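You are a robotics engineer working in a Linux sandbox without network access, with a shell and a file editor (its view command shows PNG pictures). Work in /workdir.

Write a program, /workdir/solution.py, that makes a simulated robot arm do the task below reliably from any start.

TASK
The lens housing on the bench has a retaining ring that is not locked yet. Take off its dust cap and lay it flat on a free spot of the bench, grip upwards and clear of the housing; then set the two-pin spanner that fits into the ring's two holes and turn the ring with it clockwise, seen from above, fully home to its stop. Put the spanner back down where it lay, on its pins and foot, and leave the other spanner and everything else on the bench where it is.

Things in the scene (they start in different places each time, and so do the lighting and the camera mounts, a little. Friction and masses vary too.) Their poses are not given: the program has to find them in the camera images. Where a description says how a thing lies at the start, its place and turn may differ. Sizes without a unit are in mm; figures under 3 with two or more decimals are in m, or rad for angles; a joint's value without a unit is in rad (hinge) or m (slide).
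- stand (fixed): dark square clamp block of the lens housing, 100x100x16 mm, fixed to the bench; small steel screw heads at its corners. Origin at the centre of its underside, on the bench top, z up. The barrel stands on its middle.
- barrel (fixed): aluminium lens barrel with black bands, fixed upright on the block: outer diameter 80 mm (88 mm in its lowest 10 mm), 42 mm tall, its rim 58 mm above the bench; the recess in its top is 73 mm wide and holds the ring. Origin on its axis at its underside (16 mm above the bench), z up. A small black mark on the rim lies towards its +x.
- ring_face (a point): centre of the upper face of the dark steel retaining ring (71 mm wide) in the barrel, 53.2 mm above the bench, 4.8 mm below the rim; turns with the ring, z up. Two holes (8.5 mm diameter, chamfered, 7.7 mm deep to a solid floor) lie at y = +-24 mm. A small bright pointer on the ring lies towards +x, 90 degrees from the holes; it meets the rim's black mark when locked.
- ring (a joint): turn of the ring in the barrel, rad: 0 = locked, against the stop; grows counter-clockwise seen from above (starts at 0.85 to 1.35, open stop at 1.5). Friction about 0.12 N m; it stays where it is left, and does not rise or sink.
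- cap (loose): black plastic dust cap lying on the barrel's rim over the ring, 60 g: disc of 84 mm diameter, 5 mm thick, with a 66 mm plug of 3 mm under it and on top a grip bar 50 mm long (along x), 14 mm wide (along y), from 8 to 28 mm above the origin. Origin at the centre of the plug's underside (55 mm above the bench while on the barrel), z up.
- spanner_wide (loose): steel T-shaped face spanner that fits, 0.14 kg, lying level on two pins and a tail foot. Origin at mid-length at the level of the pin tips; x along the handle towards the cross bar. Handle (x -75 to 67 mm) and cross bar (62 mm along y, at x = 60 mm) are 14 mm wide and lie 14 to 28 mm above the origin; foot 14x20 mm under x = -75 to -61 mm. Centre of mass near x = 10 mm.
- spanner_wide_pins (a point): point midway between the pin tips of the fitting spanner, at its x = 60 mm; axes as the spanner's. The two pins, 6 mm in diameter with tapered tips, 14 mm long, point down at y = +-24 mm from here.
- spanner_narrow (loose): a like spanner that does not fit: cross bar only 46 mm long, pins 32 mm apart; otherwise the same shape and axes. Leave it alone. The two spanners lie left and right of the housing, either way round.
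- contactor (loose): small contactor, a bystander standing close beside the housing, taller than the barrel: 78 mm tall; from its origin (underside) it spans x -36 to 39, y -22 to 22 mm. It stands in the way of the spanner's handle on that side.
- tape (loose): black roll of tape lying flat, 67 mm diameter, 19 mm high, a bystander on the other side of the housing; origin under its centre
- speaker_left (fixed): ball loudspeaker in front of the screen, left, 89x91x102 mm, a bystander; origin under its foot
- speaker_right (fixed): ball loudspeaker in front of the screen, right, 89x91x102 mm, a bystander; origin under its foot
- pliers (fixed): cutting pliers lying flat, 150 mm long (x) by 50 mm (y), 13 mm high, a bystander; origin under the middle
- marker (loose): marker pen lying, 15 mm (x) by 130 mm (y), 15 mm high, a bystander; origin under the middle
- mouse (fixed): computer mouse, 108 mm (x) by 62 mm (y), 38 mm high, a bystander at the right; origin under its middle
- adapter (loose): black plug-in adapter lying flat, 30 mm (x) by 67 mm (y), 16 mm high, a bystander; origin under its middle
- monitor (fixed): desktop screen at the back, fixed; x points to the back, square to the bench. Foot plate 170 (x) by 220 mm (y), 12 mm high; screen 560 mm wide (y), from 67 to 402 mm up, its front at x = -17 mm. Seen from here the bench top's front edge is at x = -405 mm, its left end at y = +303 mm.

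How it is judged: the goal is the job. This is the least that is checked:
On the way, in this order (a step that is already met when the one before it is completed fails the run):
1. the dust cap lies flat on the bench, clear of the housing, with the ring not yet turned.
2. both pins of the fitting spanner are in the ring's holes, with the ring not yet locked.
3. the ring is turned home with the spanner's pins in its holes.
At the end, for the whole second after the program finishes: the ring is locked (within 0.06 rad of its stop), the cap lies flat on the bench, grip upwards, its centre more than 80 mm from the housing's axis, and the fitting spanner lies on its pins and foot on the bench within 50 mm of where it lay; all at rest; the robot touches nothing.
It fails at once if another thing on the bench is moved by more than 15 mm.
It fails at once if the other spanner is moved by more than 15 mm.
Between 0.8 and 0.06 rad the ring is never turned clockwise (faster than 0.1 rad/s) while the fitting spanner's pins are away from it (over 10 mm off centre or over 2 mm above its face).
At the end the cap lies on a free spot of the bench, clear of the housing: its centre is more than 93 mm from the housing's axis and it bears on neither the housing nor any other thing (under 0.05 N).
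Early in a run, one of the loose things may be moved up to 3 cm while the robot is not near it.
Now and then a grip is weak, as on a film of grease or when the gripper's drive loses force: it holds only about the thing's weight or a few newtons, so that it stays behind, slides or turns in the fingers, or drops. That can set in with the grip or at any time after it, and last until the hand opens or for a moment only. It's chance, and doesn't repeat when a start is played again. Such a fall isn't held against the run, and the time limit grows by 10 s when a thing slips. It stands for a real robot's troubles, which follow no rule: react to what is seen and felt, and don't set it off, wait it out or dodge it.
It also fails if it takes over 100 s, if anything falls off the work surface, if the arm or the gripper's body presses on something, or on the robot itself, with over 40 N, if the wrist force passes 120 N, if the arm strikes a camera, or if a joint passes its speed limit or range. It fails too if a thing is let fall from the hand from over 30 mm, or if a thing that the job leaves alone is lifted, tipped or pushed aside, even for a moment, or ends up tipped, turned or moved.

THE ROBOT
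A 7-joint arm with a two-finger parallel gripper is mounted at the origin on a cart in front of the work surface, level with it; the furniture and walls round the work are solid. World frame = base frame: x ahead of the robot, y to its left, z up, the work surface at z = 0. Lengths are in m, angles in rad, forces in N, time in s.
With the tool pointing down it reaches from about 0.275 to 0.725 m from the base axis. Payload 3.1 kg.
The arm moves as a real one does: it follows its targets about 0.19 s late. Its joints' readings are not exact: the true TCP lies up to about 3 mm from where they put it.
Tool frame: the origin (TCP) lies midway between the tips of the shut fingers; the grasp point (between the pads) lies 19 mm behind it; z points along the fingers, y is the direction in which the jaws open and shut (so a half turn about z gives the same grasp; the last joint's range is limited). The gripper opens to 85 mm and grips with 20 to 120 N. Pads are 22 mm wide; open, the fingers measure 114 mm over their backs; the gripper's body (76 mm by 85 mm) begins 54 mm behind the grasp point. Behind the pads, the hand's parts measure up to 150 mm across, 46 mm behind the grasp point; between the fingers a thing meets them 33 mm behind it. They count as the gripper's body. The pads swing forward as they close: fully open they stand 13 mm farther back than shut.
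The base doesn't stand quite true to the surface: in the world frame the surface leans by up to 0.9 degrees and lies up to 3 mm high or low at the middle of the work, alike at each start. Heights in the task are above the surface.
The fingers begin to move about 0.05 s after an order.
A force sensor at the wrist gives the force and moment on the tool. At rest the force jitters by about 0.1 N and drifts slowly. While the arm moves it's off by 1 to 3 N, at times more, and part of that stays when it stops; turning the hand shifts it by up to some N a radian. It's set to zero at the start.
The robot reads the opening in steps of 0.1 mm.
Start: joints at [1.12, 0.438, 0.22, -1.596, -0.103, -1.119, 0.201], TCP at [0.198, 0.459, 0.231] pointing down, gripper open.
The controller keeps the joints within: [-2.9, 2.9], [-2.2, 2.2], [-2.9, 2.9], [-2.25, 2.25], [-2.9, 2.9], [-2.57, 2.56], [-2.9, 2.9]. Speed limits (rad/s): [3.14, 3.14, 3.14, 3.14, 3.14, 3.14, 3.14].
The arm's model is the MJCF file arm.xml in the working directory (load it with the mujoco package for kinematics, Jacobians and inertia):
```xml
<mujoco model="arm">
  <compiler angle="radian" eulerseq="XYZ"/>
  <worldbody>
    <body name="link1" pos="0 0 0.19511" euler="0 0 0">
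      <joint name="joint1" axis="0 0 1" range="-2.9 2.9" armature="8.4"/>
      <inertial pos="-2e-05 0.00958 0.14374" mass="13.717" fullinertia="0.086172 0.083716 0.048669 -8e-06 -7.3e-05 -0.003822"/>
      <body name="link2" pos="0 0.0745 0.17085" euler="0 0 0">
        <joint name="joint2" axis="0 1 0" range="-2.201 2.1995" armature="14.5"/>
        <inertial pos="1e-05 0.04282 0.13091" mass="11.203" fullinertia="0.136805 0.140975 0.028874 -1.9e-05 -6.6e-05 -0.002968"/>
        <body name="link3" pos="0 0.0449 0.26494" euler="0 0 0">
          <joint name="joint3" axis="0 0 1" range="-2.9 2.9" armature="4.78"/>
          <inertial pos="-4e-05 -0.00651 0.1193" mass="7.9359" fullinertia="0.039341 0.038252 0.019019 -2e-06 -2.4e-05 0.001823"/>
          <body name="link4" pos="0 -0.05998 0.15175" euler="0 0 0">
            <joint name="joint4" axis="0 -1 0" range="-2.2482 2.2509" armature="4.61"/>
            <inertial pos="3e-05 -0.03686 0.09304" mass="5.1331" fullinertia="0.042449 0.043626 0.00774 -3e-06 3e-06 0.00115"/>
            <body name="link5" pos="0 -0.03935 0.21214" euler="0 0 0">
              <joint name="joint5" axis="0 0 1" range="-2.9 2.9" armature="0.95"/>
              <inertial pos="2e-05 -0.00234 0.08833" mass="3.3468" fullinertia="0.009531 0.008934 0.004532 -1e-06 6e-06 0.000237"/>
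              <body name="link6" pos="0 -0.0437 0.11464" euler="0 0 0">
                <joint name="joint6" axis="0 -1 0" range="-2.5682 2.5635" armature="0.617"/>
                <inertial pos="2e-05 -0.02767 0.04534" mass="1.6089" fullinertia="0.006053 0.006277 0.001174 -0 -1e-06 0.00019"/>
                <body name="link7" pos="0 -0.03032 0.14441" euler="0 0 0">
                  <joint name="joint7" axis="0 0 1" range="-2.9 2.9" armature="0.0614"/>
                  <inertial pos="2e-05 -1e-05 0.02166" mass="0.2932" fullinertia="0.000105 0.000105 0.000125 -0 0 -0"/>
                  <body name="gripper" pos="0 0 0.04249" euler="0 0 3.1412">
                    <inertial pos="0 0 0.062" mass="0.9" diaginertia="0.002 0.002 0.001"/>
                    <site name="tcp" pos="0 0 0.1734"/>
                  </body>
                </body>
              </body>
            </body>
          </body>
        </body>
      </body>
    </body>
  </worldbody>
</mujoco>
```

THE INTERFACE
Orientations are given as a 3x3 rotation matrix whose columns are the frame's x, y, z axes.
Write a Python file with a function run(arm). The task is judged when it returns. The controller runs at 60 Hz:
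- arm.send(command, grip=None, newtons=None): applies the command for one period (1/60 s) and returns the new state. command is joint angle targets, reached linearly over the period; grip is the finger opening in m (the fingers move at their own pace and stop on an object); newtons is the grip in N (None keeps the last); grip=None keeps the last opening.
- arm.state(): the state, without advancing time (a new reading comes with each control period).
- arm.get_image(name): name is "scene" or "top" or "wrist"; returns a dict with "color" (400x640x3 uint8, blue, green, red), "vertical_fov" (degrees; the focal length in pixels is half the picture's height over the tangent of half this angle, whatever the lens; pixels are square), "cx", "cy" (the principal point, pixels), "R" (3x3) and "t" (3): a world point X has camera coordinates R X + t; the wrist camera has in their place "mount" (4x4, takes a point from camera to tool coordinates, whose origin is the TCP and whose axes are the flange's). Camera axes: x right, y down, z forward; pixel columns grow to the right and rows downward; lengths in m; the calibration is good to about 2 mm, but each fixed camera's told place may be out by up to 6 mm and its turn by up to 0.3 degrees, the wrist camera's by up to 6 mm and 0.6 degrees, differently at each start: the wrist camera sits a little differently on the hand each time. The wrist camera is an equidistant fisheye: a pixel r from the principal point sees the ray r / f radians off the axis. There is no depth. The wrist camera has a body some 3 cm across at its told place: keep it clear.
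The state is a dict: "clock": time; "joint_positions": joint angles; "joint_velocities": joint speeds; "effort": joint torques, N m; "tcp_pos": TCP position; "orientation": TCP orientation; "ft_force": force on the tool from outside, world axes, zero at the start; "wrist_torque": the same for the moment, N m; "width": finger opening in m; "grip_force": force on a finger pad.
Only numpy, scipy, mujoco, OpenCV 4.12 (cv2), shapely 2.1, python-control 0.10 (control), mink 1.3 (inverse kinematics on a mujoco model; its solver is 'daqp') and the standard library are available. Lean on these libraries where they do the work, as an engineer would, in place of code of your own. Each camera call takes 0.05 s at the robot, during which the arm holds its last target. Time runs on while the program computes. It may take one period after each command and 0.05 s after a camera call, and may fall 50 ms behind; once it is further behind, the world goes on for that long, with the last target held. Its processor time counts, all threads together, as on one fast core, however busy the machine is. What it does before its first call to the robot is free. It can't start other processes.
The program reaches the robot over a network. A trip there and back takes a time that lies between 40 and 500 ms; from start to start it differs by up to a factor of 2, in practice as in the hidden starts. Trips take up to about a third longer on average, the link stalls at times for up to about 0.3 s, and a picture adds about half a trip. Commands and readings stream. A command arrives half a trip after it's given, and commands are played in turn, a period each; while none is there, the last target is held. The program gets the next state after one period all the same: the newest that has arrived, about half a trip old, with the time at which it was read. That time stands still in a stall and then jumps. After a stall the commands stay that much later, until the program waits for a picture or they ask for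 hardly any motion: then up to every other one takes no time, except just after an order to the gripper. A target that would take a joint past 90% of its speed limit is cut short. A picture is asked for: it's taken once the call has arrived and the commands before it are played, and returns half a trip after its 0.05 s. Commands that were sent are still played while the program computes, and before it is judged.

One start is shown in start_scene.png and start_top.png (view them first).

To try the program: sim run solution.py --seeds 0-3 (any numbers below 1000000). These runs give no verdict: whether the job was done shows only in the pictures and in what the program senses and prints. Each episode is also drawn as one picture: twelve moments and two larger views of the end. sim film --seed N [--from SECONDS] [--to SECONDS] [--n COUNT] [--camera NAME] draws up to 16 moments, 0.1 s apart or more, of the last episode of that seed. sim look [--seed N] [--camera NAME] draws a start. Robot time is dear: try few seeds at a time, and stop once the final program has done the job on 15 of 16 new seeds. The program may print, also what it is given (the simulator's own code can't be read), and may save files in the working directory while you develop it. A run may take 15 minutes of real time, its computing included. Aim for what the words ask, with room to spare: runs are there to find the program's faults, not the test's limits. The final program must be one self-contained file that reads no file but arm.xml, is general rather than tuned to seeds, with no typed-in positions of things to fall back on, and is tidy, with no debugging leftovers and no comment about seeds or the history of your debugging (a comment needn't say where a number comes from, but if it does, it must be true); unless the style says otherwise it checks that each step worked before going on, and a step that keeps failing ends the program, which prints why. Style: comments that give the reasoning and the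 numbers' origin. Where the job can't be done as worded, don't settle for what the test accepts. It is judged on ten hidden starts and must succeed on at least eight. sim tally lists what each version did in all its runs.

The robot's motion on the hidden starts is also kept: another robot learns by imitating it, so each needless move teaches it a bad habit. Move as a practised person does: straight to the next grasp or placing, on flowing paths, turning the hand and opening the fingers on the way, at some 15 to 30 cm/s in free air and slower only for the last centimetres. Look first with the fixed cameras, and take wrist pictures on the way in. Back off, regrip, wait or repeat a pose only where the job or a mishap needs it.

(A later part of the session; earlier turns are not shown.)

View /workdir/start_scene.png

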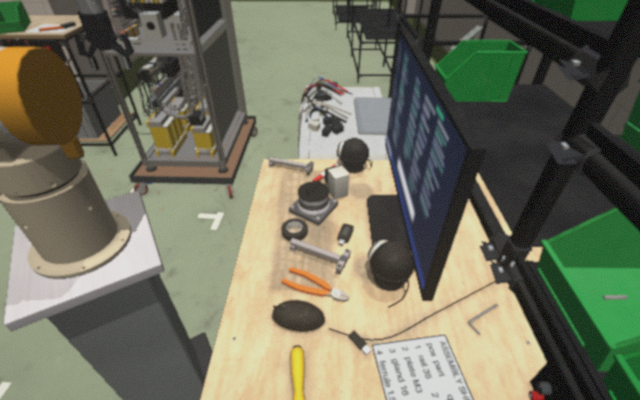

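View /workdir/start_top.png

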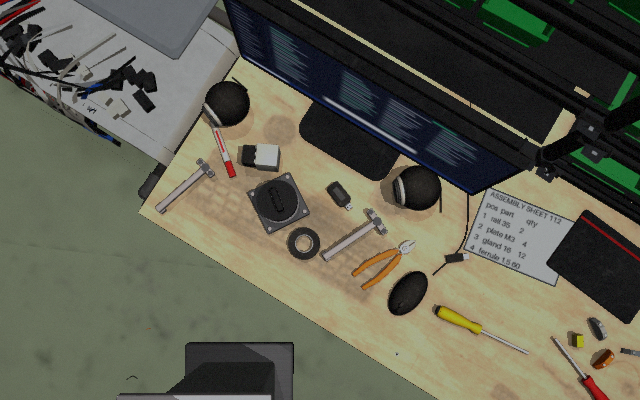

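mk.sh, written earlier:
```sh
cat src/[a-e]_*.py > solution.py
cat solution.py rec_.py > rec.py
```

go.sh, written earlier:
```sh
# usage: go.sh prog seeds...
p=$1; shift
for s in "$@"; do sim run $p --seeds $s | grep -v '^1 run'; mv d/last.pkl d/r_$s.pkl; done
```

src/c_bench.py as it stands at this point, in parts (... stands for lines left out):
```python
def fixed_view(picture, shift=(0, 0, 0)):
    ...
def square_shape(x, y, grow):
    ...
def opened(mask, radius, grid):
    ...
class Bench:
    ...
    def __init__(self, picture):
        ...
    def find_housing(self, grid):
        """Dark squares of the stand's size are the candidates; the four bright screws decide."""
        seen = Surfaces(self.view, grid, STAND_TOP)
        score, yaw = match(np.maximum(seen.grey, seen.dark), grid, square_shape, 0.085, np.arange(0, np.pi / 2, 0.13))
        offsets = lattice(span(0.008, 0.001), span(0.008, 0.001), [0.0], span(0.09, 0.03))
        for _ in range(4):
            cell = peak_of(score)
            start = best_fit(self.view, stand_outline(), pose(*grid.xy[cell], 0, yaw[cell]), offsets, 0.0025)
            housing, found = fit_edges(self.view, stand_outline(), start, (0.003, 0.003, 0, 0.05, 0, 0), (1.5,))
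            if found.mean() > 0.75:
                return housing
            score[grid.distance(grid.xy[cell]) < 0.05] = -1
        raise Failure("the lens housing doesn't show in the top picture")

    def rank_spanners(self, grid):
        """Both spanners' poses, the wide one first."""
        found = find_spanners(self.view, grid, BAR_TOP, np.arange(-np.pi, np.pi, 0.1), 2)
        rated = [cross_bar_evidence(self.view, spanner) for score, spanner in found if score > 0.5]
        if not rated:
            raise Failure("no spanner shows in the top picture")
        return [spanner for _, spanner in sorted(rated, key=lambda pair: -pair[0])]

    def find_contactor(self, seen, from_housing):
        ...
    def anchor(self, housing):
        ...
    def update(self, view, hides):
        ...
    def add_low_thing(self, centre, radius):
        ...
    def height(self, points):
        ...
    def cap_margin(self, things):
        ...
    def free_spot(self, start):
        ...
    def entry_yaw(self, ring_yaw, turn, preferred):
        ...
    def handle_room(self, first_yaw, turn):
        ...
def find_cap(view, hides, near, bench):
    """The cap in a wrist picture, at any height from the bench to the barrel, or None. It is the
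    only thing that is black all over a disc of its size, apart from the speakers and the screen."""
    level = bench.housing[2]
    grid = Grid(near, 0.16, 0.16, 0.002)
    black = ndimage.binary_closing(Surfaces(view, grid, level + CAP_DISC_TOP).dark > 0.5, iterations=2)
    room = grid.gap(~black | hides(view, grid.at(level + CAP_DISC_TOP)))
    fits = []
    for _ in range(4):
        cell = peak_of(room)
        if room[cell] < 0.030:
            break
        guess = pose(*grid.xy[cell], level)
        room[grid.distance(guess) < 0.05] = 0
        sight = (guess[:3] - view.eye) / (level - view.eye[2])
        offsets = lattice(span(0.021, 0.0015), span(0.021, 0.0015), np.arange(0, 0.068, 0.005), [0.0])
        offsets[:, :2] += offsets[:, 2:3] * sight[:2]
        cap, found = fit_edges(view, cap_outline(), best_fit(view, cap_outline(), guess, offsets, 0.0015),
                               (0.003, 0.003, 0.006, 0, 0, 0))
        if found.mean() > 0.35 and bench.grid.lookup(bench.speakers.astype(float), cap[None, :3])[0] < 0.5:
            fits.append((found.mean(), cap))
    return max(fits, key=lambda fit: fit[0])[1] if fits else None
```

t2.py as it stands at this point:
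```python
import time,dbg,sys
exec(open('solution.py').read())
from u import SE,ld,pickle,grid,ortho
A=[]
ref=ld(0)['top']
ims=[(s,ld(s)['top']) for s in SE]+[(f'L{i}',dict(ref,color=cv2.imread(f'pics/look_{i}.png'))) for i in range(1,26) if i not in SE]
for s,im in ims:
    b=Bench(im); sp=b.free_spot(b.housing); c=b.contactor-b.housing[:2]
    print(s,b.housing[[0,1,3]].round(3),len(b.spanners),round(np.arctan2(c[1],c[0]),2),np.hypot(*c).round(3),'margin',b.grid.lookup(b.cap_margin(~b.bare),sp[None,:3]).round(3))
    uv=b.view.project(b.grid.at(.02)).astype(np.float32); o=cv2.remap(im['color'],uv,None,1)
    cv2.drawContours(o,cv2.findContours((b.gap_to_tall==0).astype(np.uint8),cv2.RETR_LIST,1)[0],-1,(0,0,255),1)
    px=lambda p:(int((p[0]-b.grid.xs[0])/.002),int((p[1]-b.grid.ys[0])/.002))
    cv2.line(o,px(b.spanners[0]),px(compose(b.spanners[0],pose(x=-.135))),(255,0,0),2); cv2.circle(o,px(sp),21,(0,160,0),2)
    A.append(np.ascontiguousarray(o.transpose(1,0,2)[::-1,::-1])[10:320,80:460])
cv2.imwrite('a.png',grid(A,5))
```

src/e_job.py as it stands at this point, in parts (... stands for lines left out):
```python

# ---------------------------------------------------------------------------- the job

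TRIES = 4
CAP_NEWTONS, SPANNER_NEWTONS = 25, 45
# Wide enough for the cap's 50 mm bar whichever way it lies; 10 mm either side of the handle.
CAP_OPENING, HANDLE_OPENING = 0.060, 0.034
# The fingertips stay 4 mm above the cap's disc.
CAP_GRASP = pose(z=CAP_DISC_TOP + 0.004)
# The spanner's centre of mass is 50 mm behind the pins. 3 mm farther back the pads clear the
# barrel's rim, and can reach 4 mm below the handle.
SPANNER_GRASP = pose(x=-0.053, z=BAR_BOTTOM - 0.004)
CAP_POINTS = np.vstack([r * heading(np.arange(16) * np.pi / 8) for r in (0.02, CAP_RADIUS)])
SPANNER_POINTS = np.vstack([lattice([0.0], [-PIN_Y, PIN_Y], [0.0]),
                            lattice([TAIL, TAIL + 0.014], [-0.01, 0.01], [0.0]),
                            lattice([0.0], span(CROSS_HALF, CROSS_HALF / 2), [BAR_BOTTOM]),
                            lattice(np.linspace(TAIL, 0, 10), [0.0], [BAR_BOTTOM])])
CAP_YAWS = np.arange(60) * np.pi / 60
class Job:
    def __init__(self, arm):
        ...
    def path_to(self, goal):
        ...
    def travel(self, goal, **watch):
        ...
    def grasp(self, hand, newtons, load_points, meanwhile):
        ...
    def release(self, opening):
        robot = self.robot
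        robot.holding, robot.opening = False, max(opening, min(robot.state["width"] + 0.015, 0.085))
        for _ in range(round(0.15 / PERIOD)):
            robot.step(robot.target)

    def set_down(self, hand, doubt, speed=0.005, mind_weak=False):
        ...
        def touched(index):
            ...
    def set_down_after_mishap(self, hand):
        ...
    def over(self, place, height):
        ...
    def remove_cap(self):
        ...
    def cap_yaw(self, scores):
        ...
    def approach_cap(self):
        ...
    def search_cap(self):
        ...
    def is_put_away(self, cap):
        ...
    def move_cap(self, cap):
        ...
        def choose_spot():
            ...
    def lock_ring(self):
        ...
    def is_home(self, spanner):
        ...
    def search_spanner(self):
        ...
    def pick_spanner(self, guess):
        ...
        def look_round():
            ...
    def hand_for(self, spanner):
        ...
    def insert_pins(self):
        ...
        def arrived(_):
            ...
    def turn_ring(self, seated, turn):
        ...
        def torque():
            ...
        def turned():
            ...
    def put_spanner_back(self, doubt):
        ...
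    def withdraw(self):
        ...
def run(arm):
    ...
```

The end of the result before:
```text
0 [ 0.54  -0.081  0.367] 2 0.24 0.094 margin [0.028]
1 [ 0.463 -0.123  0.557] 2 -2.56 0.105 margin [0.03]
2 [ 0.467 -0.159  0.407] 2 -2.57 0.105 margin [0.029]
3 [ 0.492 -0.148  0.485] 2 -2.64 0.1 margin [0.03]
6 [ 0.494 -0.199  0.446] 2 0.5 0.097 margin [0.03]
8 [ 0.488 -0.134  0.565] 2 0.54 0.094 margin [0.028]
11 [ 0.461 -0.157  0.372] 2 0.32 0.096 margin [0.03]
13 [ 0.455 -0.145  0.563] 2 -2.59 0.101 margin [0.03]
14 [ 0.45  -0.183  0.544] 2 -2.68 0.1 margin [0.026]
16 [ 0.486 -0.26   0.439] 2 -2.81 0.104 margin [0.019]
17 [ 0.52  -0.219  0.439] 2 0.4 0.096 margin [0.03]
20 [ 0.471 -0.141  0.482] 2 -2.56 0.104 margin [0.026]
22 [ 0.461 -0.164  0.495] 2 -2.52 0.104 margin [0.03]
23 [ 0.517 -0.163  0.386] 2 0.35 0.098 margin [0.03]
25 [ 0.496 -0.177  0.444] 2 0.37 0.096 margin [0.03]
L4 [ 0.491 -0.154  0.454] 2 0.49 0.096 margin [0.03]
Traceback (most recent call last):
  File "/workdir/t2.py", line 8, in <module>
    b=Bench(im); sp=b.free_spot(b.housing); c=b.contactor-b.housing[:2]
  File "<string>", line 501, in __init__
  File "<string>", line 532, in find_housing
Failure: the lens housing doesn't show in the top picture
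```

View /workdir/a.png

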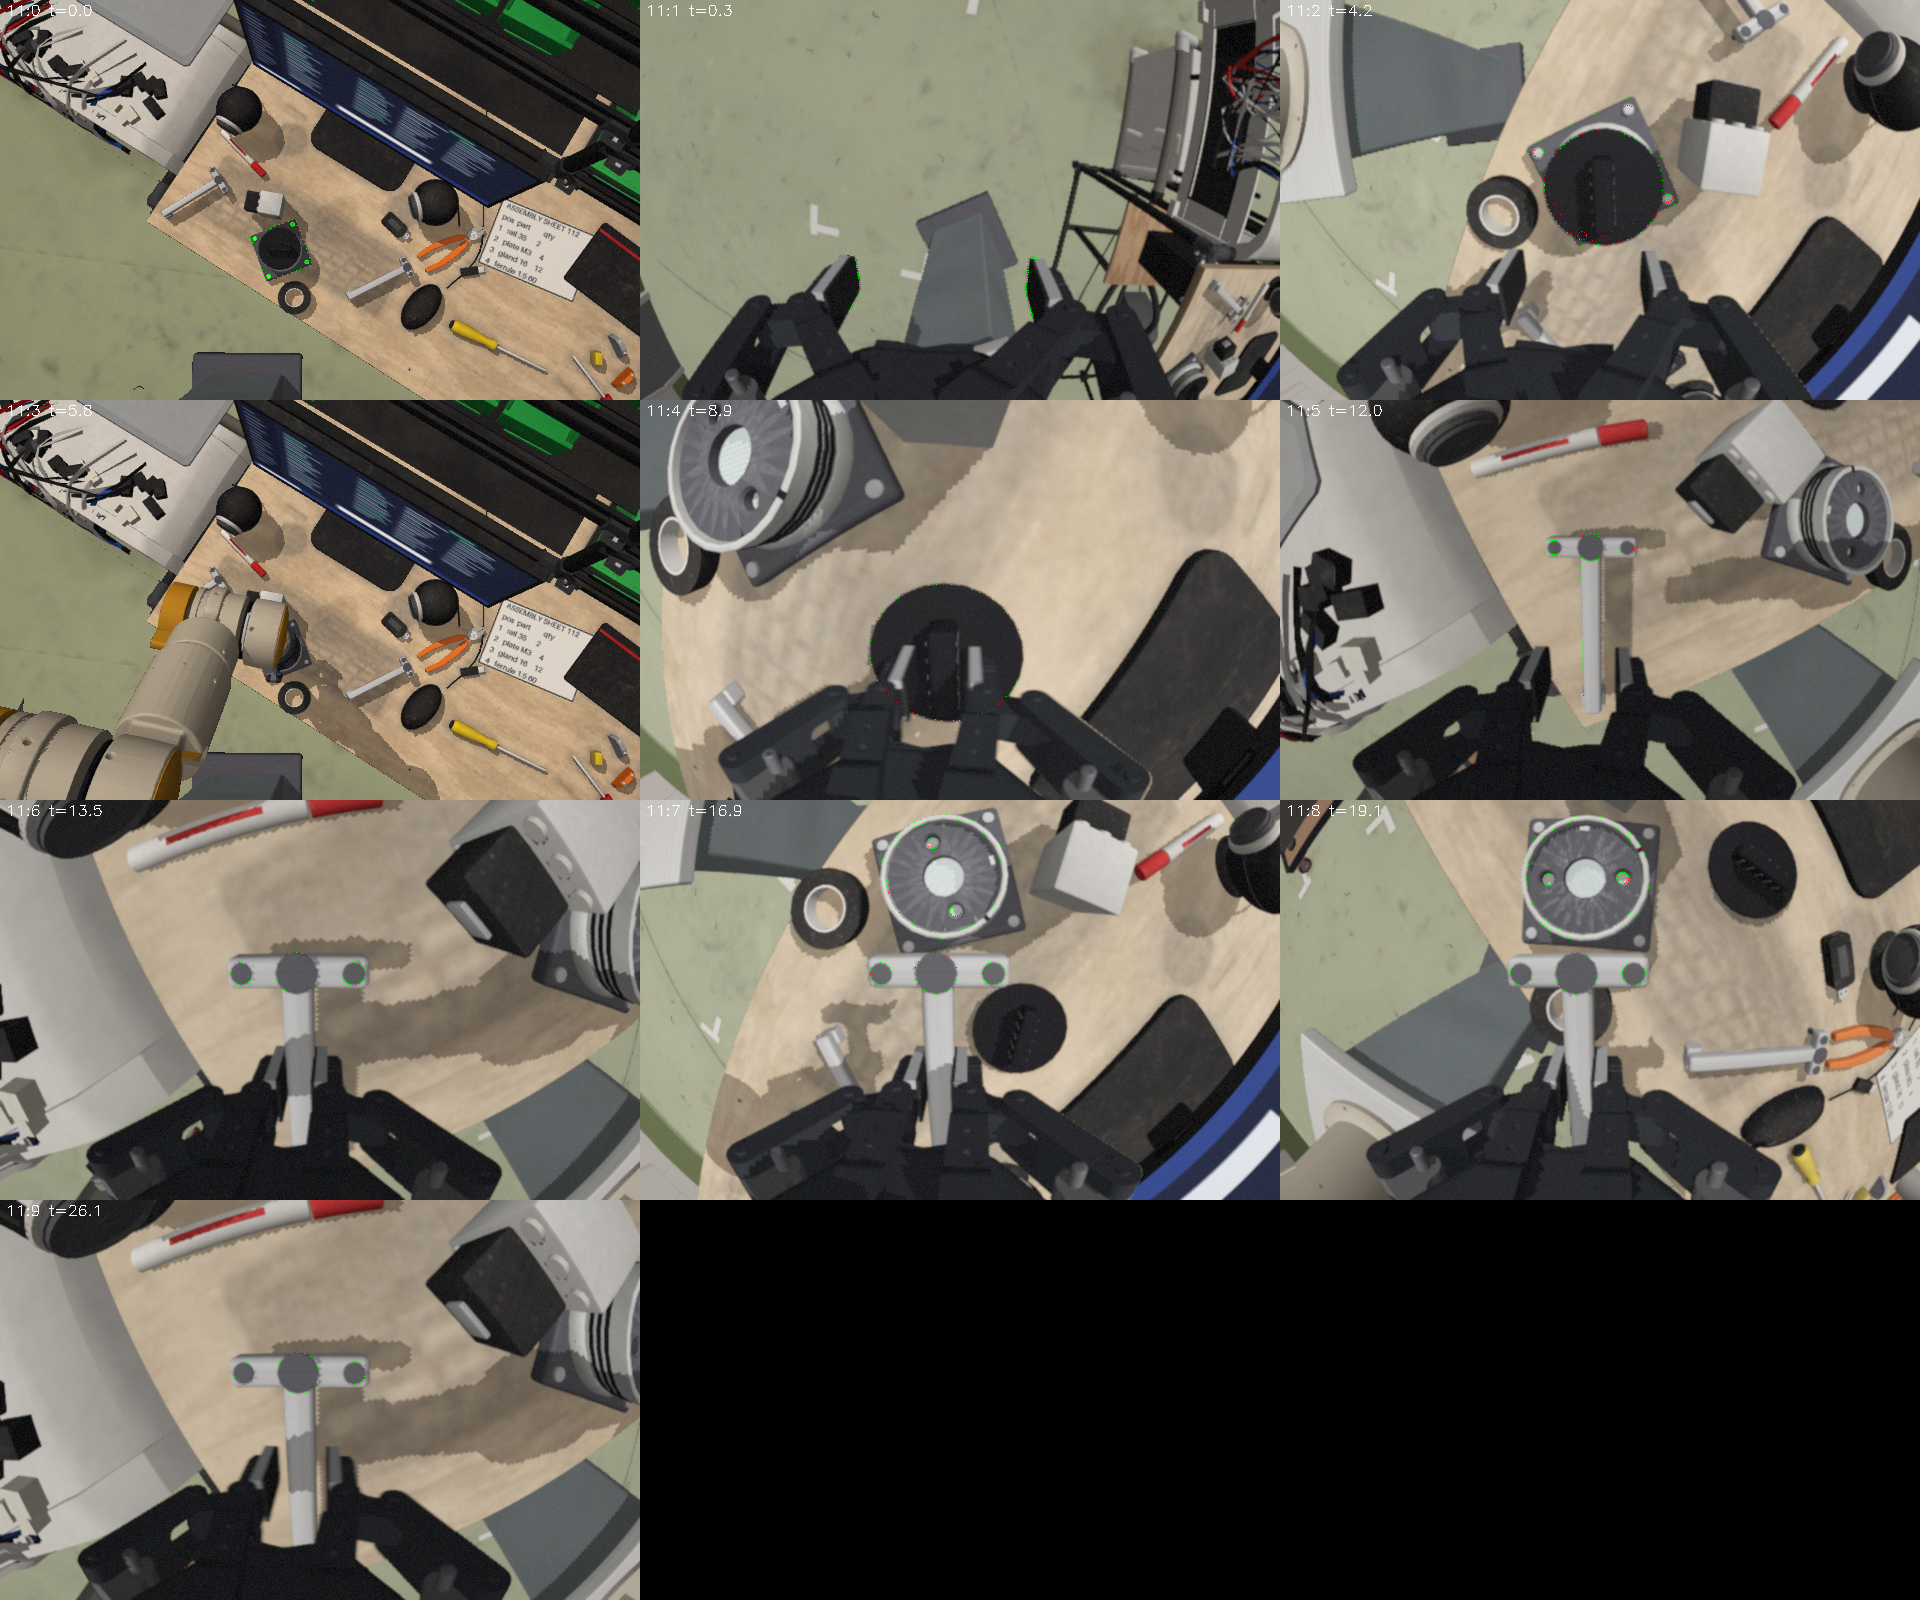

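```bash
cd /workdir; for s in $(seq 26 75); do sim look --seed $s --camera top >/dev/null; done
python - <<'E'
s=open('src/c_bench.py').read()
a=s.index("        for _ in range(4):\n            cell = peak_of(score)"); b=s.index("    def rank_spanners")
s=s[:a]+'''        fits = []
        for _ in range(6):
            cell = peak_of(score)
            start = best_fit(self.view, stand_outline(), pose(*grid.xy[cell], 0, yaw[cell]), offsets, 0.0025)
            housing, found = fit_edges(self.view, stand_outline(), start, (0.003, 0.003, 0, 0.05, 0, 0), (1.5,))
            fits.append((found.mean(), housing))
            if found.mean() > 0.85:
                break
            score[grid.distance(grid.xy[cell]) < 0.05] = -1
        support, housing = max(fits, key=lambda fit: fit[0])
        if support < 0.6:
            raise Failure("the lens housing doesn't show in the top picture")
        return housing

'''+s[b:]
open('src/c_bench.py','w').write(s)
s=open('t2.py').read()
s=s.replace("ref=ld(0)['top']","ref=ld(13)['top']; ref=dict(ref,t=-ref['R']@np.array([.415,-.233,1.382])); rec=dbg.install(globals())")
s=s.replace("ims=[(s,ld(s)['top']) for s in SE]+","ims=").replace("range(1,26)","range(1,76)")
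s=s.replace("    b=Bench(im); sp=b.free_spot(b.housing);","    del rec[:]\n    try: b=Bench(im); sp=b.free_spot(b.housing)\n    except Failure as e: print(s,e,[r[2].mean().round(2) for r in rec]); continue\n    print([float(r[2].mean().round(2)) for r in rec],end=' ');")
s=s.replace("cv2.imwrite('a.png',grid(A,5))","cv2.imwrite('a.png',grid(A[:30],6));cv2.imwrite('b.png',grid(A[30:],6))")
open('t2.py','w').write(s)
E
sh mk.sh; python t2.py
```

View /workdir/a.png

View /workdir/b.png

```text
[1.0] L4 [ 0.458 -0.144  0.431] 2 0.46 0.097 margin [0.03]
[0.9] L5 [ 0.48  -0.125  0.421] 2 -2.78 0.098 margin [0.031]
[0.98] L7 [ 0.532 -0.072  0.41 ] 2 0.34 0.096 margin [0.021]
[0.98] L9 [ 0.476 -0.136  0.379] 2 0.32 0.094 margin [0.03]
[0.96] L10 [ 0.479 -0.15   0.404] 2 0.43 0.097 margin [0.018]
[0.92] L12 [ 0.465 -0.126  0.356] 2 0.22 0.098 margin [0.03]
[1.0] L15 [ 0.515 -0.217  0.413] 2 0.38 0.098 margin [0.03]
[0.91] L18 [ 0.456 -0.183  0.373] 2 0.26 0.094 margin [0.031]
[0.86] L19 [ 0.471 -0.117  0.378] 2 -2.75 0.098 margin [0.024]
[0.94] L21 [ 0.506 -0.181  0.341] 2 -2.7 0.102 margin [0.03]
[1.0] L24 [ 0.534 -0.198  0.448] 2 0.38 0.096 margin [0.03]
[1.0] L26 [ 0.478 -0.148  0.494] 2 -2.56 0.103 margin [0.024]
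[0.94] L27 [ 0.482 -0.141  0.393] 2 0.49 0.094 margin [0.018]
[1.0] L28 [ 0.455 -0.111  0.378] 2 -2.74 0.105 margin [0.03]
[0.95] L29 [ 0.504 -0.132  0.4  ] 2 0.36 0.096 margin [0.03]
[0.99] L30 [ 0.461 -0.131  0.42 ] 2 -2.56 0.105 margin [0.03]
[0.97] L31 [ 0.472 -0.165  0.44 ] 2 0.41 0.093 margin [0.024]
[1.0] L32 [ 0.461 -0.115  0.43 ] 2 -2.58 0.105 margin [0.027]
[0.97] L33 [ 0.506 -0.189  0.405] 2 0.28 0.096 margin [0.03]
[1.0] L34 [ 0.503 -0.214  0.418] 2 0.39 0.097 margin [0.03]
[1.0] L35 [ 0.488 -0.217  0.532] 2 -2.42 0.102 margin [0.031]
[1.0] L36 [ 0.42  -0.158  0.434] 2 -2.72 0.103 margin [0.03]
[0.98] L37 [ 0.53  -0.114  0.354] 2 -2.81 0.102 margin [0.023]
[1.0] L38 [ 0.433 -0.132  0.472] 2 0.37 0.096 margin [0.03]
[1.0] L39 [ 0.453 -0.149  0.425] 2 -2.62 0.103 margin [0.03]
[1.0] L40 [ 0.456 -0.171  0.334] 2 -2.82 0.105 margin [0.032]
[1.0] L41 [ 0.47  -0.057  0.508] 2 -2.49 0.101 margin [0.031]
[1.0] L42 [ 0.452 -0.128  0.458] 2 0.3 0.099 margin [0.029]
[1.0] L43 [ 0.446 -0.14   0.539] 2 -2.55 0.104 margin [0.025]
[1.0] L44 [ 0.451 -0.167  0.553] 2 -2.38 0.113 margin [0.015]
[1.0] L45 [ 0.451 -0.102  0.522] 2 -2.62 0.105 margin [0.03]
[1.0] L46 [ 0.493 -0.139  0.487] 2 0.57 0.098 margin [0.022]
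[1.0] L47 [ 0.504 -0.131  0.489] 2 0.44 0.097 margin [0.03]
[0.93] L48 [ 0.467 -0.242  0.511] 2 0.46 0.096 margin [0.03]
[1.0] L49 [ 0.445 -0.156  0.445] 2 -2.56 0.102 margin [0.017]
[0.98] L50 [ 0.453 -0.148  0.434] 2 0.2 0.09 margin [0.034]
[1.0] L51 [ 0.509 -0.181  0.441] 2 -2.67 0.104 margin [0.03]
[1.0] L52 [ 0.456 -0.116  0.358] 2 -2.68 0.105 margin [0.028]
[1.0] L53 [ 0.489 -0.165  0.519] 2 0.62 0.097 margin [0.023]
[0.91] L54 [ 0.45  -0.131  0.462] 2 0.52 0.094 margin [0.03]
[1.0] L55 [ 0.492 -0.061  0.413] 2 -2.67 0.105 margin [0.031]
[0.99] L56 [ 0.431 -0.148  0.52 ] 2 0.52 0.095 margin [0.03]
[1.0] L57 [ 0.422 -0.156  0.35 ] 2 0.25 0.097 margin [0.03]
[1.0] L58 [ 0.466 -0.111  0.386] 2 -2.83 0.103 margin [0.03]
[1.0] L59 [ 0.46  -0.115  0.442] 2 -2.79 0.102 margin [0.03]
[1.0] L60 [ 0.452 -0.105  0.533] 2 -2.44 0.102 margin [0.03]
[1.0] L61 [ 0.475 -0.142  0.509] 2 -2.61 0.102 margin [0.03]
[1.0] L62 [ 0.409 -0.141  0.457] 2 -2.6 0.104 margin [0.022]
[0.94] L63 [ 0.515 -0.227  0.444] 2 -2.54 0.104 margin [0.026]
[1.0] L64 [ 0.452 -0.162  0.52 ] 2 0.39 0.098 margin [0.024]
[0.97] L65 [ 0.552 -0.148  0.401] 2 0.46 0.096 margin [0.026]
[0.91] L66 [ 0.424 -0.152  0.479] 2 -2.58 0.1 margin [0.03]
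[0.96] L67 [ 0.489 -0.134  0.512] 2 0.6 0.091 margin [0.022]
[0.99] L68 [ 0.456 -0.097  0.449] 2 -2.75 0.105 margin [0.03]
[0.96] L69 [ 0.46  -0.132  0.503] 2 0.37 0.098 margin [0.027]
[1.0] L70 [ 0.437 -0.122  0.523] 2 -2.68 0.103 margin [0.03]
[1.0] L71 [ 0.467 -0.15   0.461] 2 0.38 0.096 margin [0.031]
[1.0] L72 [ 0.479 -0.123  0.367] 2 0.27 0.098 margin [0.018]
[1.0] L73 [ 0.429 -0.112  0.541] 2 -2.69 0.104 margin [0.031]
[1.0] L74 [ 0.519 -0.116  0.512] 2 0.56 0.097 margin [0.028]
[0.91] L75 [ 0.451 -0.096  0.479] 2 0.52 0.093 margin [0.03]
```

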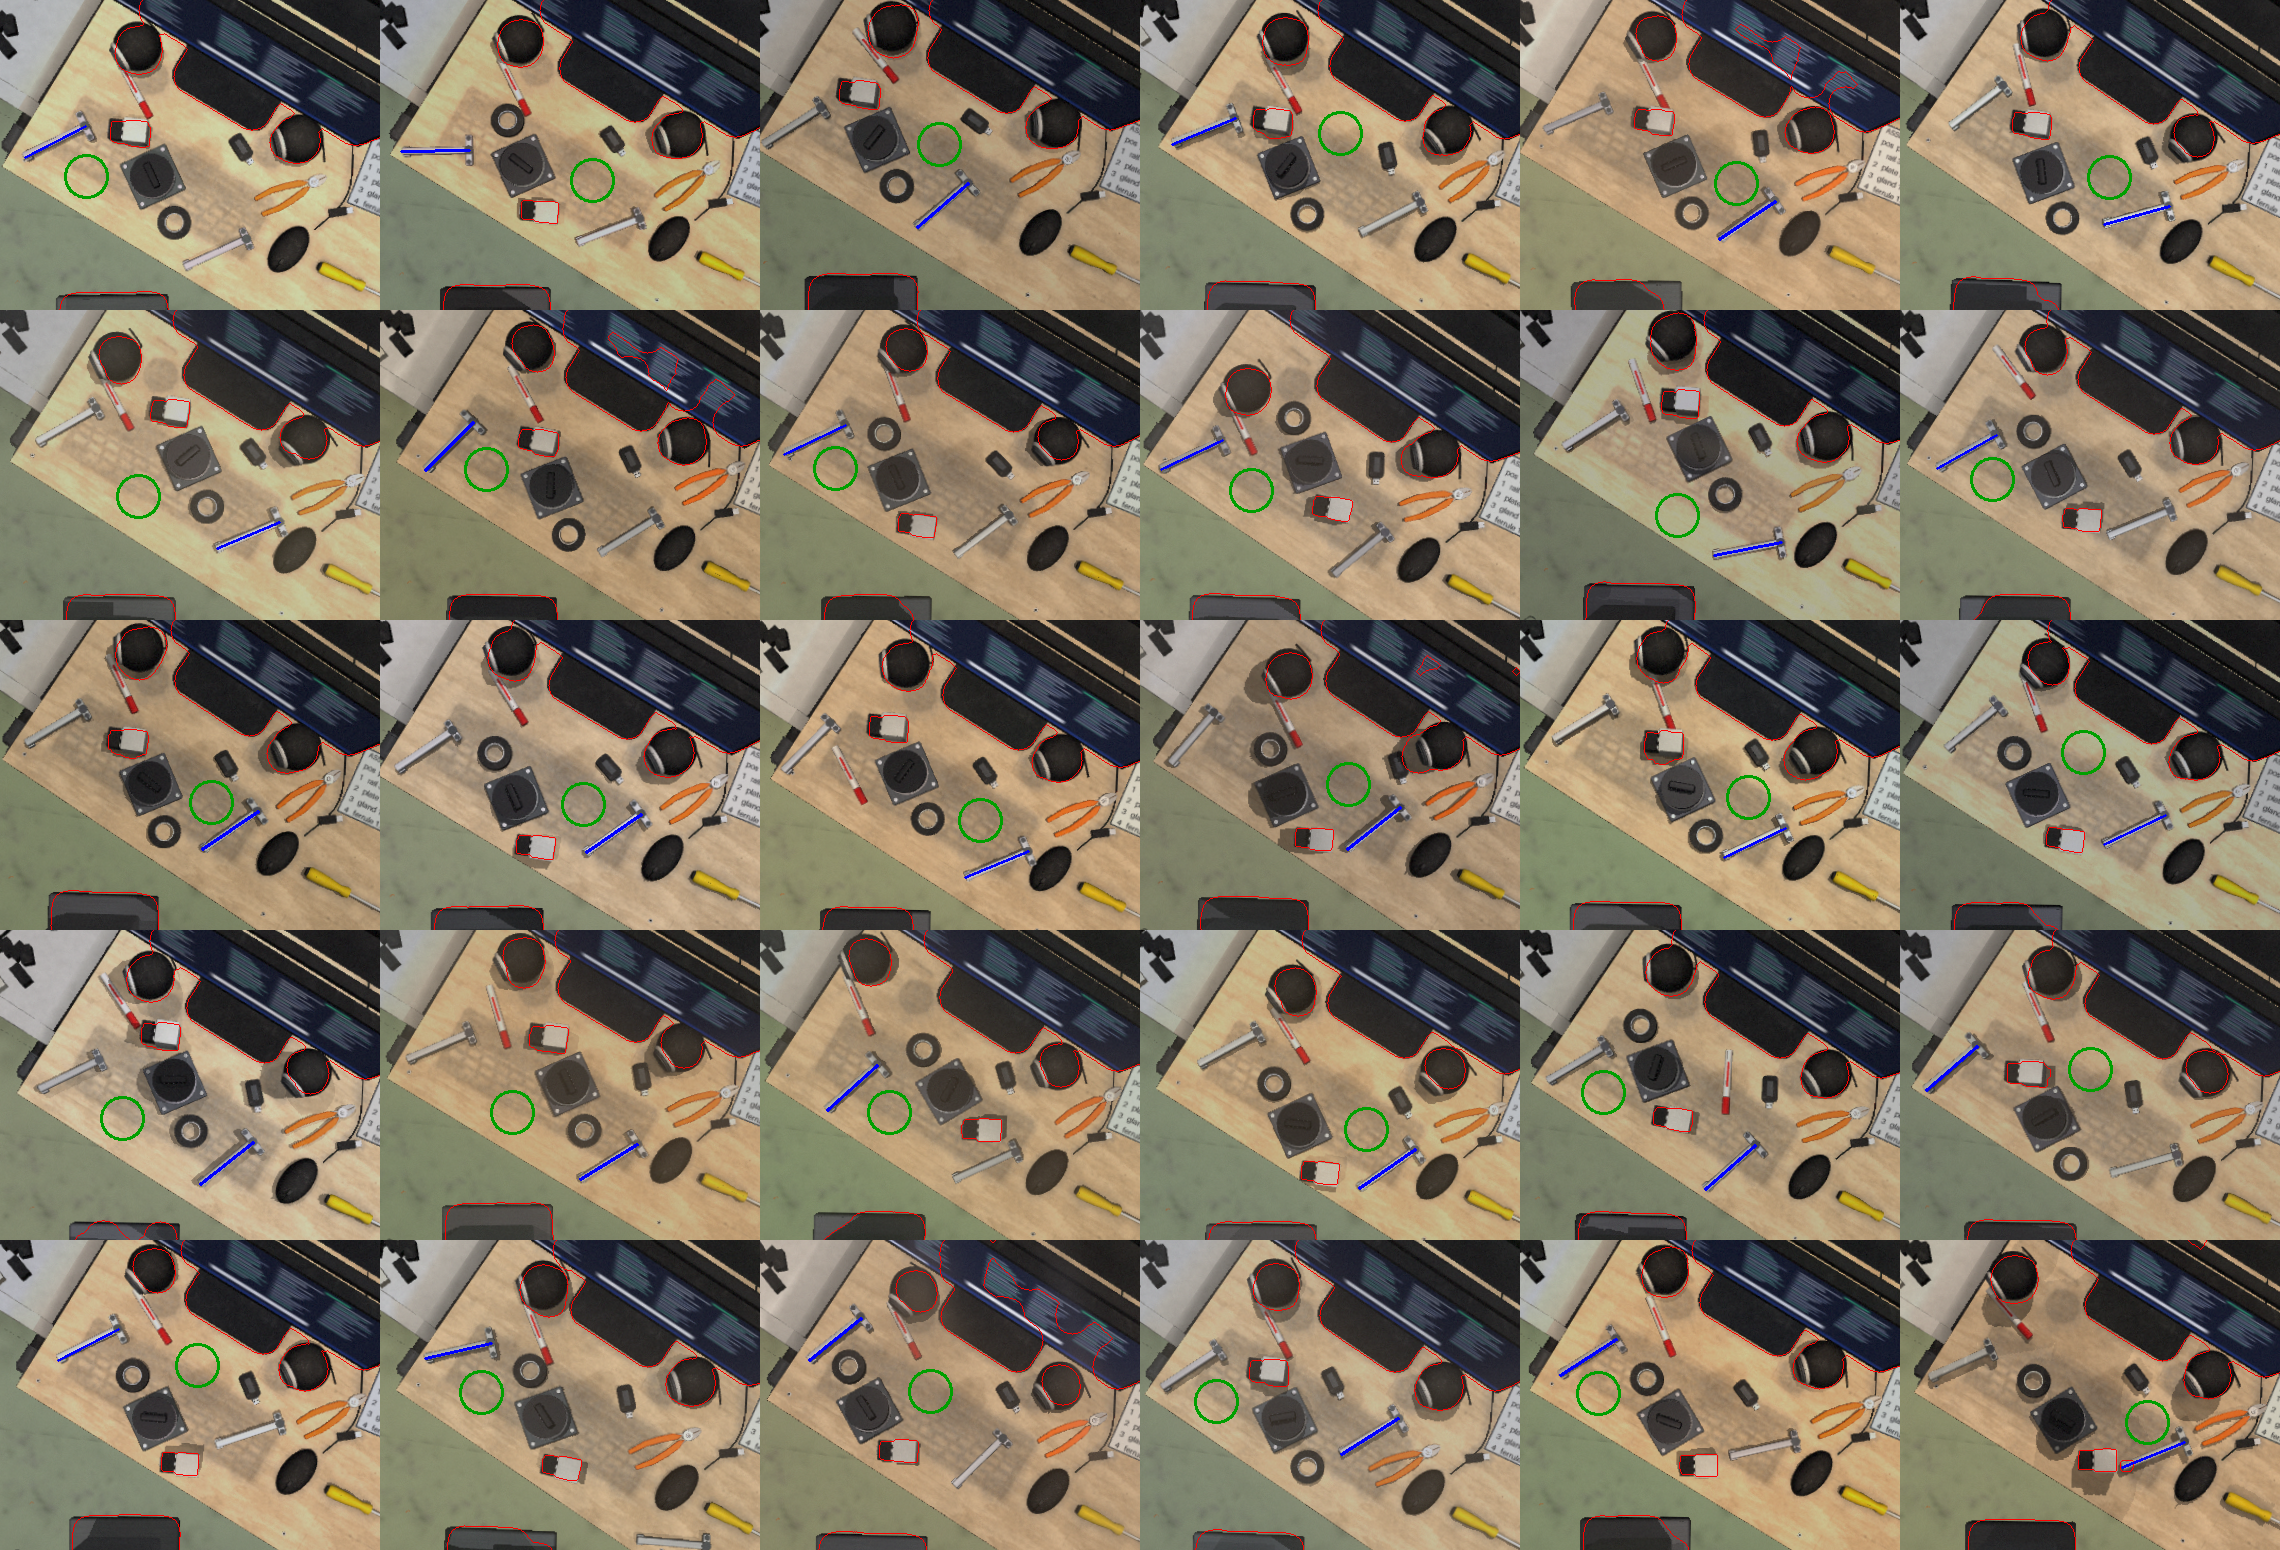

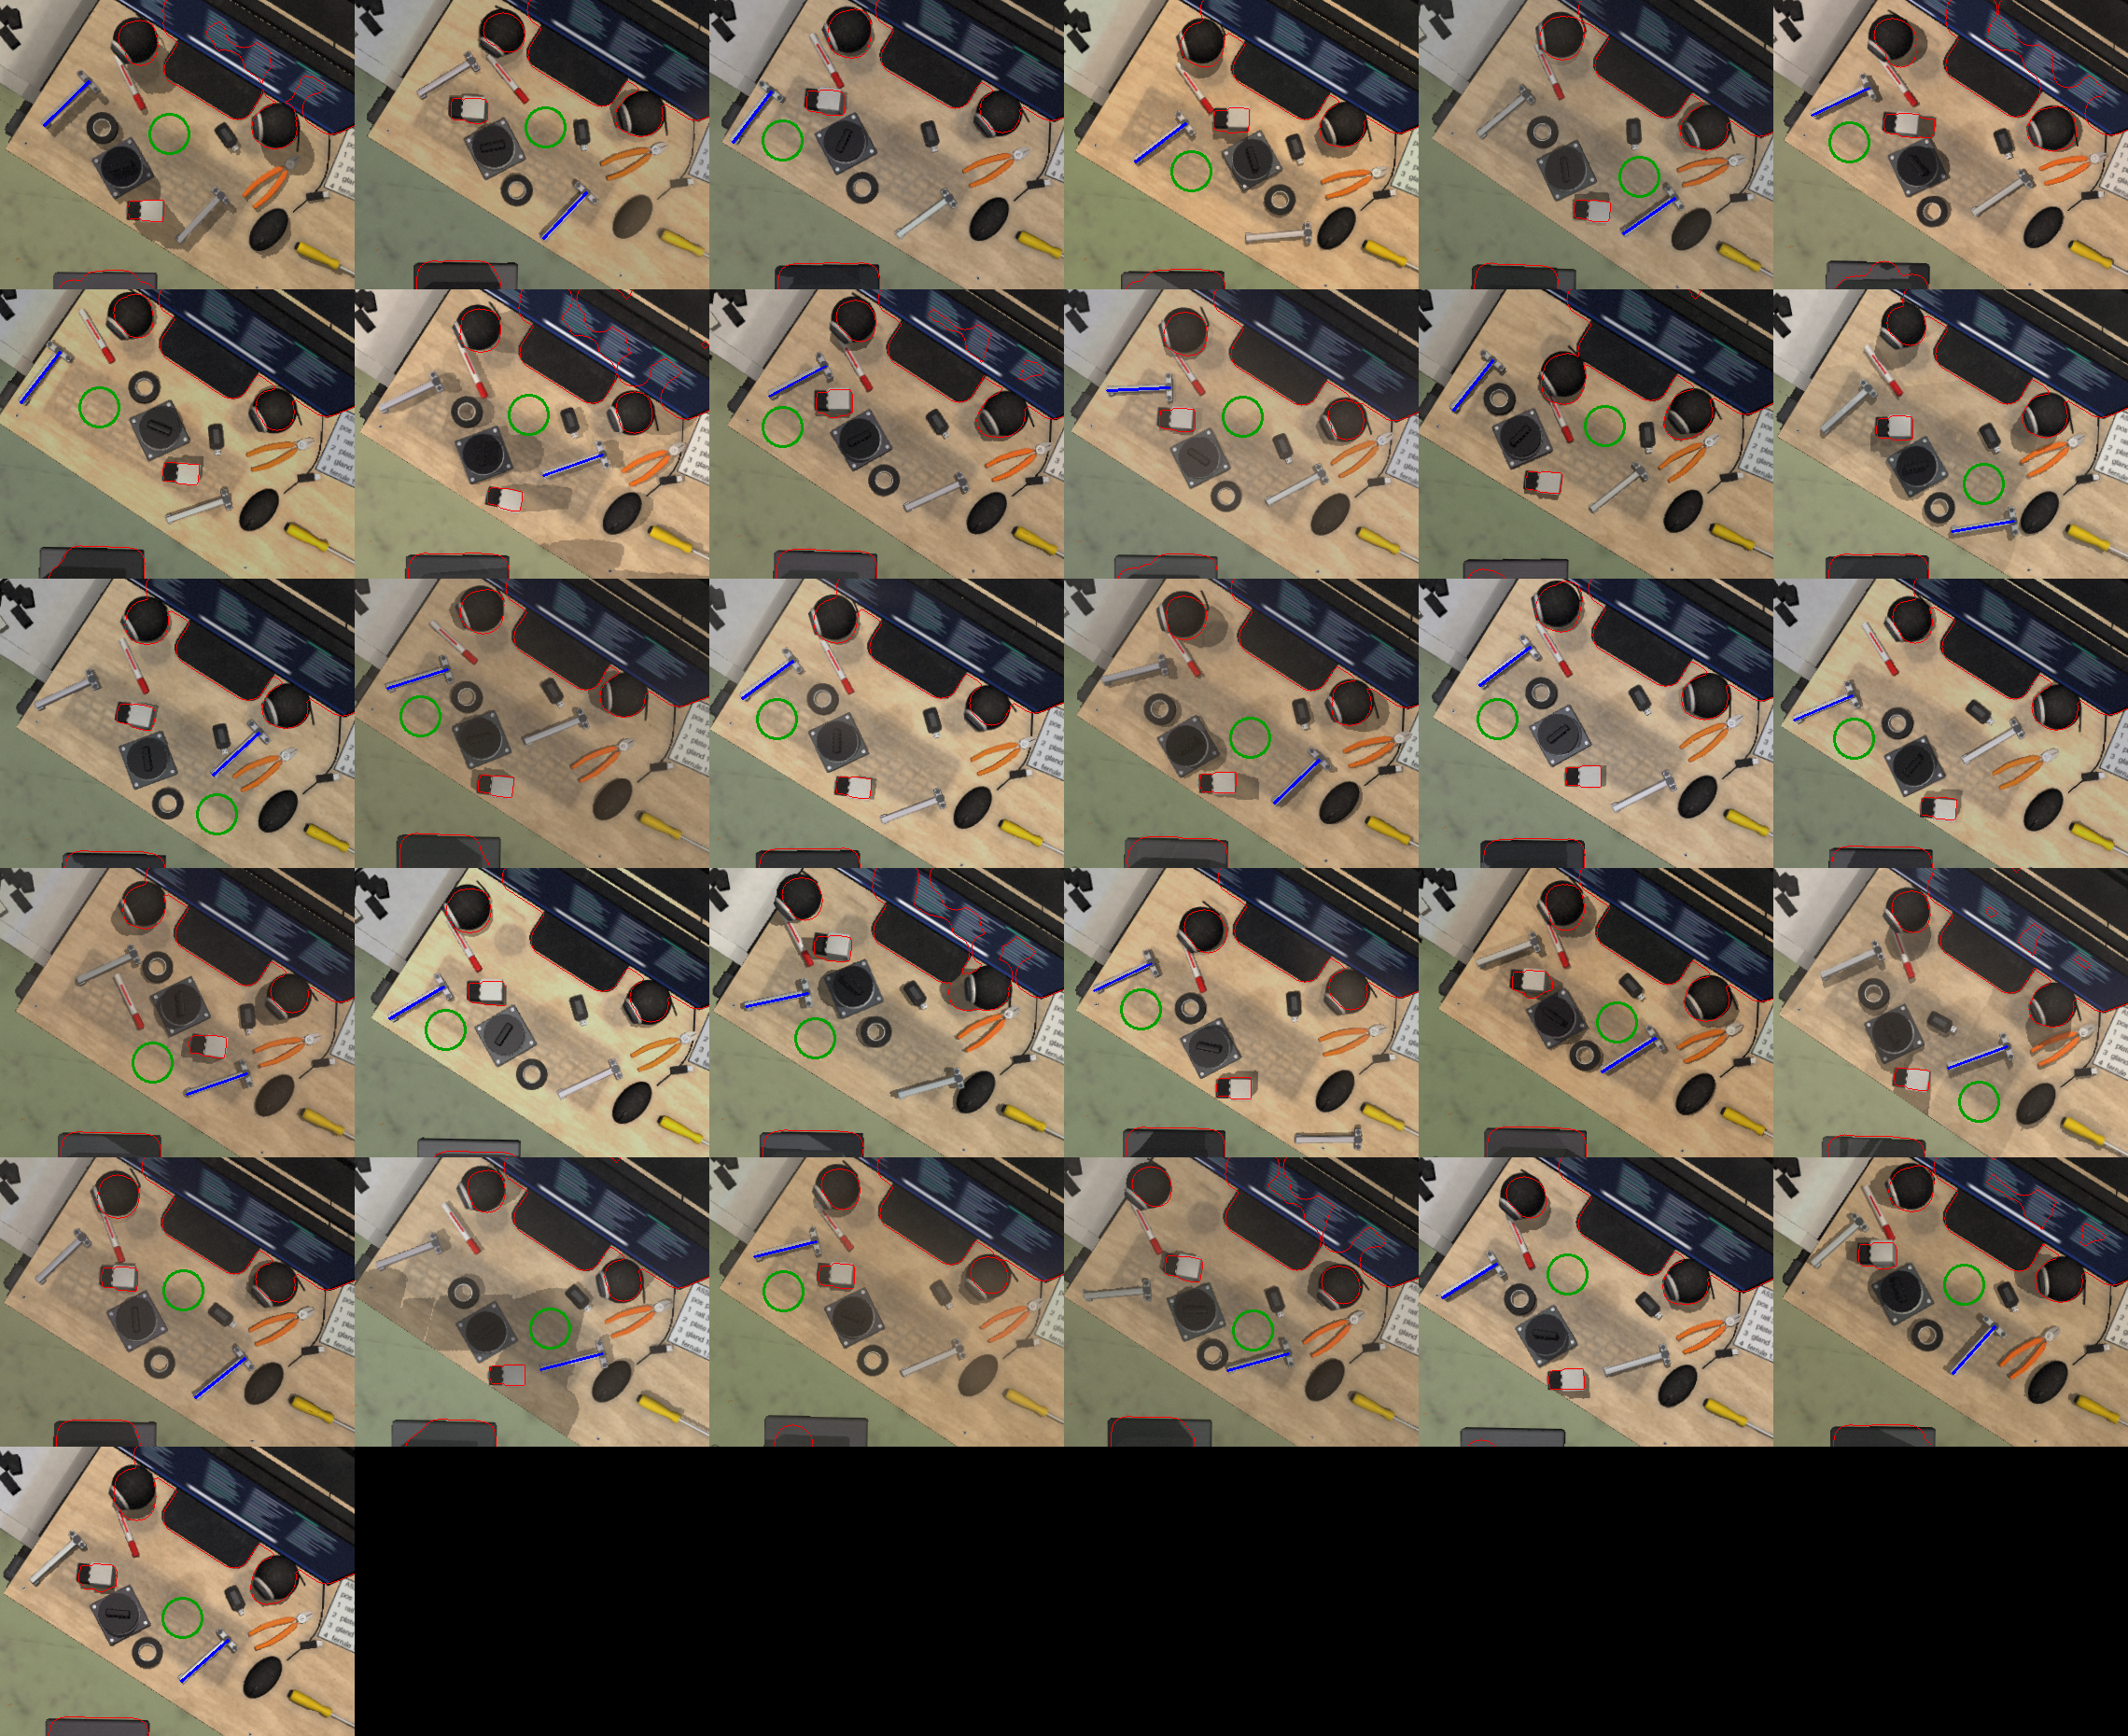

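```bash
cd /workdir; python - <<'E'
s=open('src/e_job.py').read()
s=s.replace("whichever way it lies; 10 mm either side of the handle.","whichever way it lies. Round the handle only 7 mm a side,\n# for other things may lie close beside it.").replace("0.060, 0.034","0.060, 0.028").replace("robot.state[\"width\"] + 0.015","robot.state[\"width\"] + 0.012")
open('src/e_job.py','w').write(s)
E
sh mk.sh; sh go.sh rec.py 25 70 52 57
```

```text
seed 25: ran (34.96 s, 0.38 s of it while the program computed)
  peaks (forces smoothed over 0.04 s; joint_speed as a share of its limit): {'wrist_N': 35.08, 'joint_speed': 0.64}
  printed:
    ring-housing [1.6 1.8 1.8] yaw 0.427 top 0.422 turn 1.247 cdir 0.37 room [0.081, -0.007] held [ 52.4  -0.4 -11.    0.4] twist 0.0074
    17.1 s, spanner: the pins missed the holes
    ring-housing [1.6 1.3 2.1] yaw 0.427 top 0.427 turn 1.248 cdir 0.37 room [0.081, -0.007] held [ 52.2  -0.4 -10.7  -0.8] twist 0.0074
    done: cap on the bench, ring at its stop, spanner back in its place
    approach_cap@0.8 move_cap@4.5 release@8.9 pick_spanner@9.6 insert_pins@13.3 put_spanner_back@17.1 release@20.8 pick_spanner@21.2 insert_pins@23.8 turn_ring@27.3 put_spanner_back@30.3 release@32.1 withdraw@32.7
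    support [1.0, 0.97, 0.55, 0.76, 0.72, 0.88, 0.77, 1.0, 0.97, 0.9, 0.93, 0.97, 0.87, 0.97, 0.94, 0.95, 0.92, 0.91, 0.97, 0.98]
seed 25 drawn, picture: /workdir/pics/film_24_25.png
seed 70: ran (25.38 s, 0.34 s of it while the program computed)
  peaks (forces smoothed over 0.04 s; joint_speed as a share of its limit): {'wrist_N': 28.69, 'joint_speed': 0.55}
  printed:
    ring-housing [-0.7  1.1  0.2] yaw 0.617 top 0.616 turn 0.931 cdir -2.66 room [-0.007, 0.078] held [ 53.1  -0.6 -11.2  -1.6] twist 0.0099
    done: cap on the bench, ring at its stop, spanner back in its place
    approach_cap@1.0 move_cap@4.7 release@8.7 pick_spanner@9.4 insert_pins@12.6 turn_ring@17.0 put_spanner_back@19.6 release@22.3 withdraw@23.0
    support [1.0, 1.0, 0.66, 0.94, 0.79, 0.94, 0.91, 1.0, 0.95, 0.97, 0.94, 0.94, 0.97]
seed 70 drawn, picture: /workdir/pics/film_25_70.png
seed 52: stopped at 17.52 s: the force at the wrist passed 120 N (17.52 s, 0.57 s of it while the program computed)
  peaks (forces smoothed over 0.04 s; joint_speed as a share of its limit): {'wrist_N': 126.09, 'joint_speed': 0.84}
  printed:
    ring-housing [0.9 0.1 0.2] yaw 6.102 top 6.101 turn 1.058 cdir -2.68 room [0.016, 0.067] held [ 52.2  -0.4 -12.9  -2.5] twist 0.0092
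    approach_cap@0.9 move_cap@4.6 release@8.1 pick_spanner@8.5 insert_pins@11.6 turn_ring@15.9
    support [1.0, 1.0, 0.56, 0.79, 0.85, 0.95, 0.87, 1.0, 1.0, 0.95, 0.88, 0.91]
seed 52 drawn, picture: /workdir/pics/film_26_52.png
seed 57: ran (24.69 s, 0.36 s of it while the program computed)
  peaks (forces smoothed over 0.04 s; joint_speed as a share of its limit): {'wrist_N': 26.72, 'joint_speed': 0.43}
  printed:
    ring-housing [-0.   0.7  0.5] yaw 1.521 top 1.465 turn 1.233 cdir 0.27 room [0.062, -0.007] held [ 52.4  -0.3 -10.9  -1.7] twist 0.0084
    done: cap on the bench, ring at its stop, spanner back in its place
    approach_cap@0.9 move_cap@4.5 release@8.4 pick_spanner@8.9 insert_pins@12.2 turn_ring@16.8 put_spanner_back@20.0 release@21.7 withdraw@22.3
    support [1.0, 1.0, 0.62, 0.79, 0.79, 0.96, 0.47, 0.66, 1.0, 0.97, 0.91, 0.88, 1.0]
seed 57 drawn, picture: /workdir/pics/film_27_57.png
```

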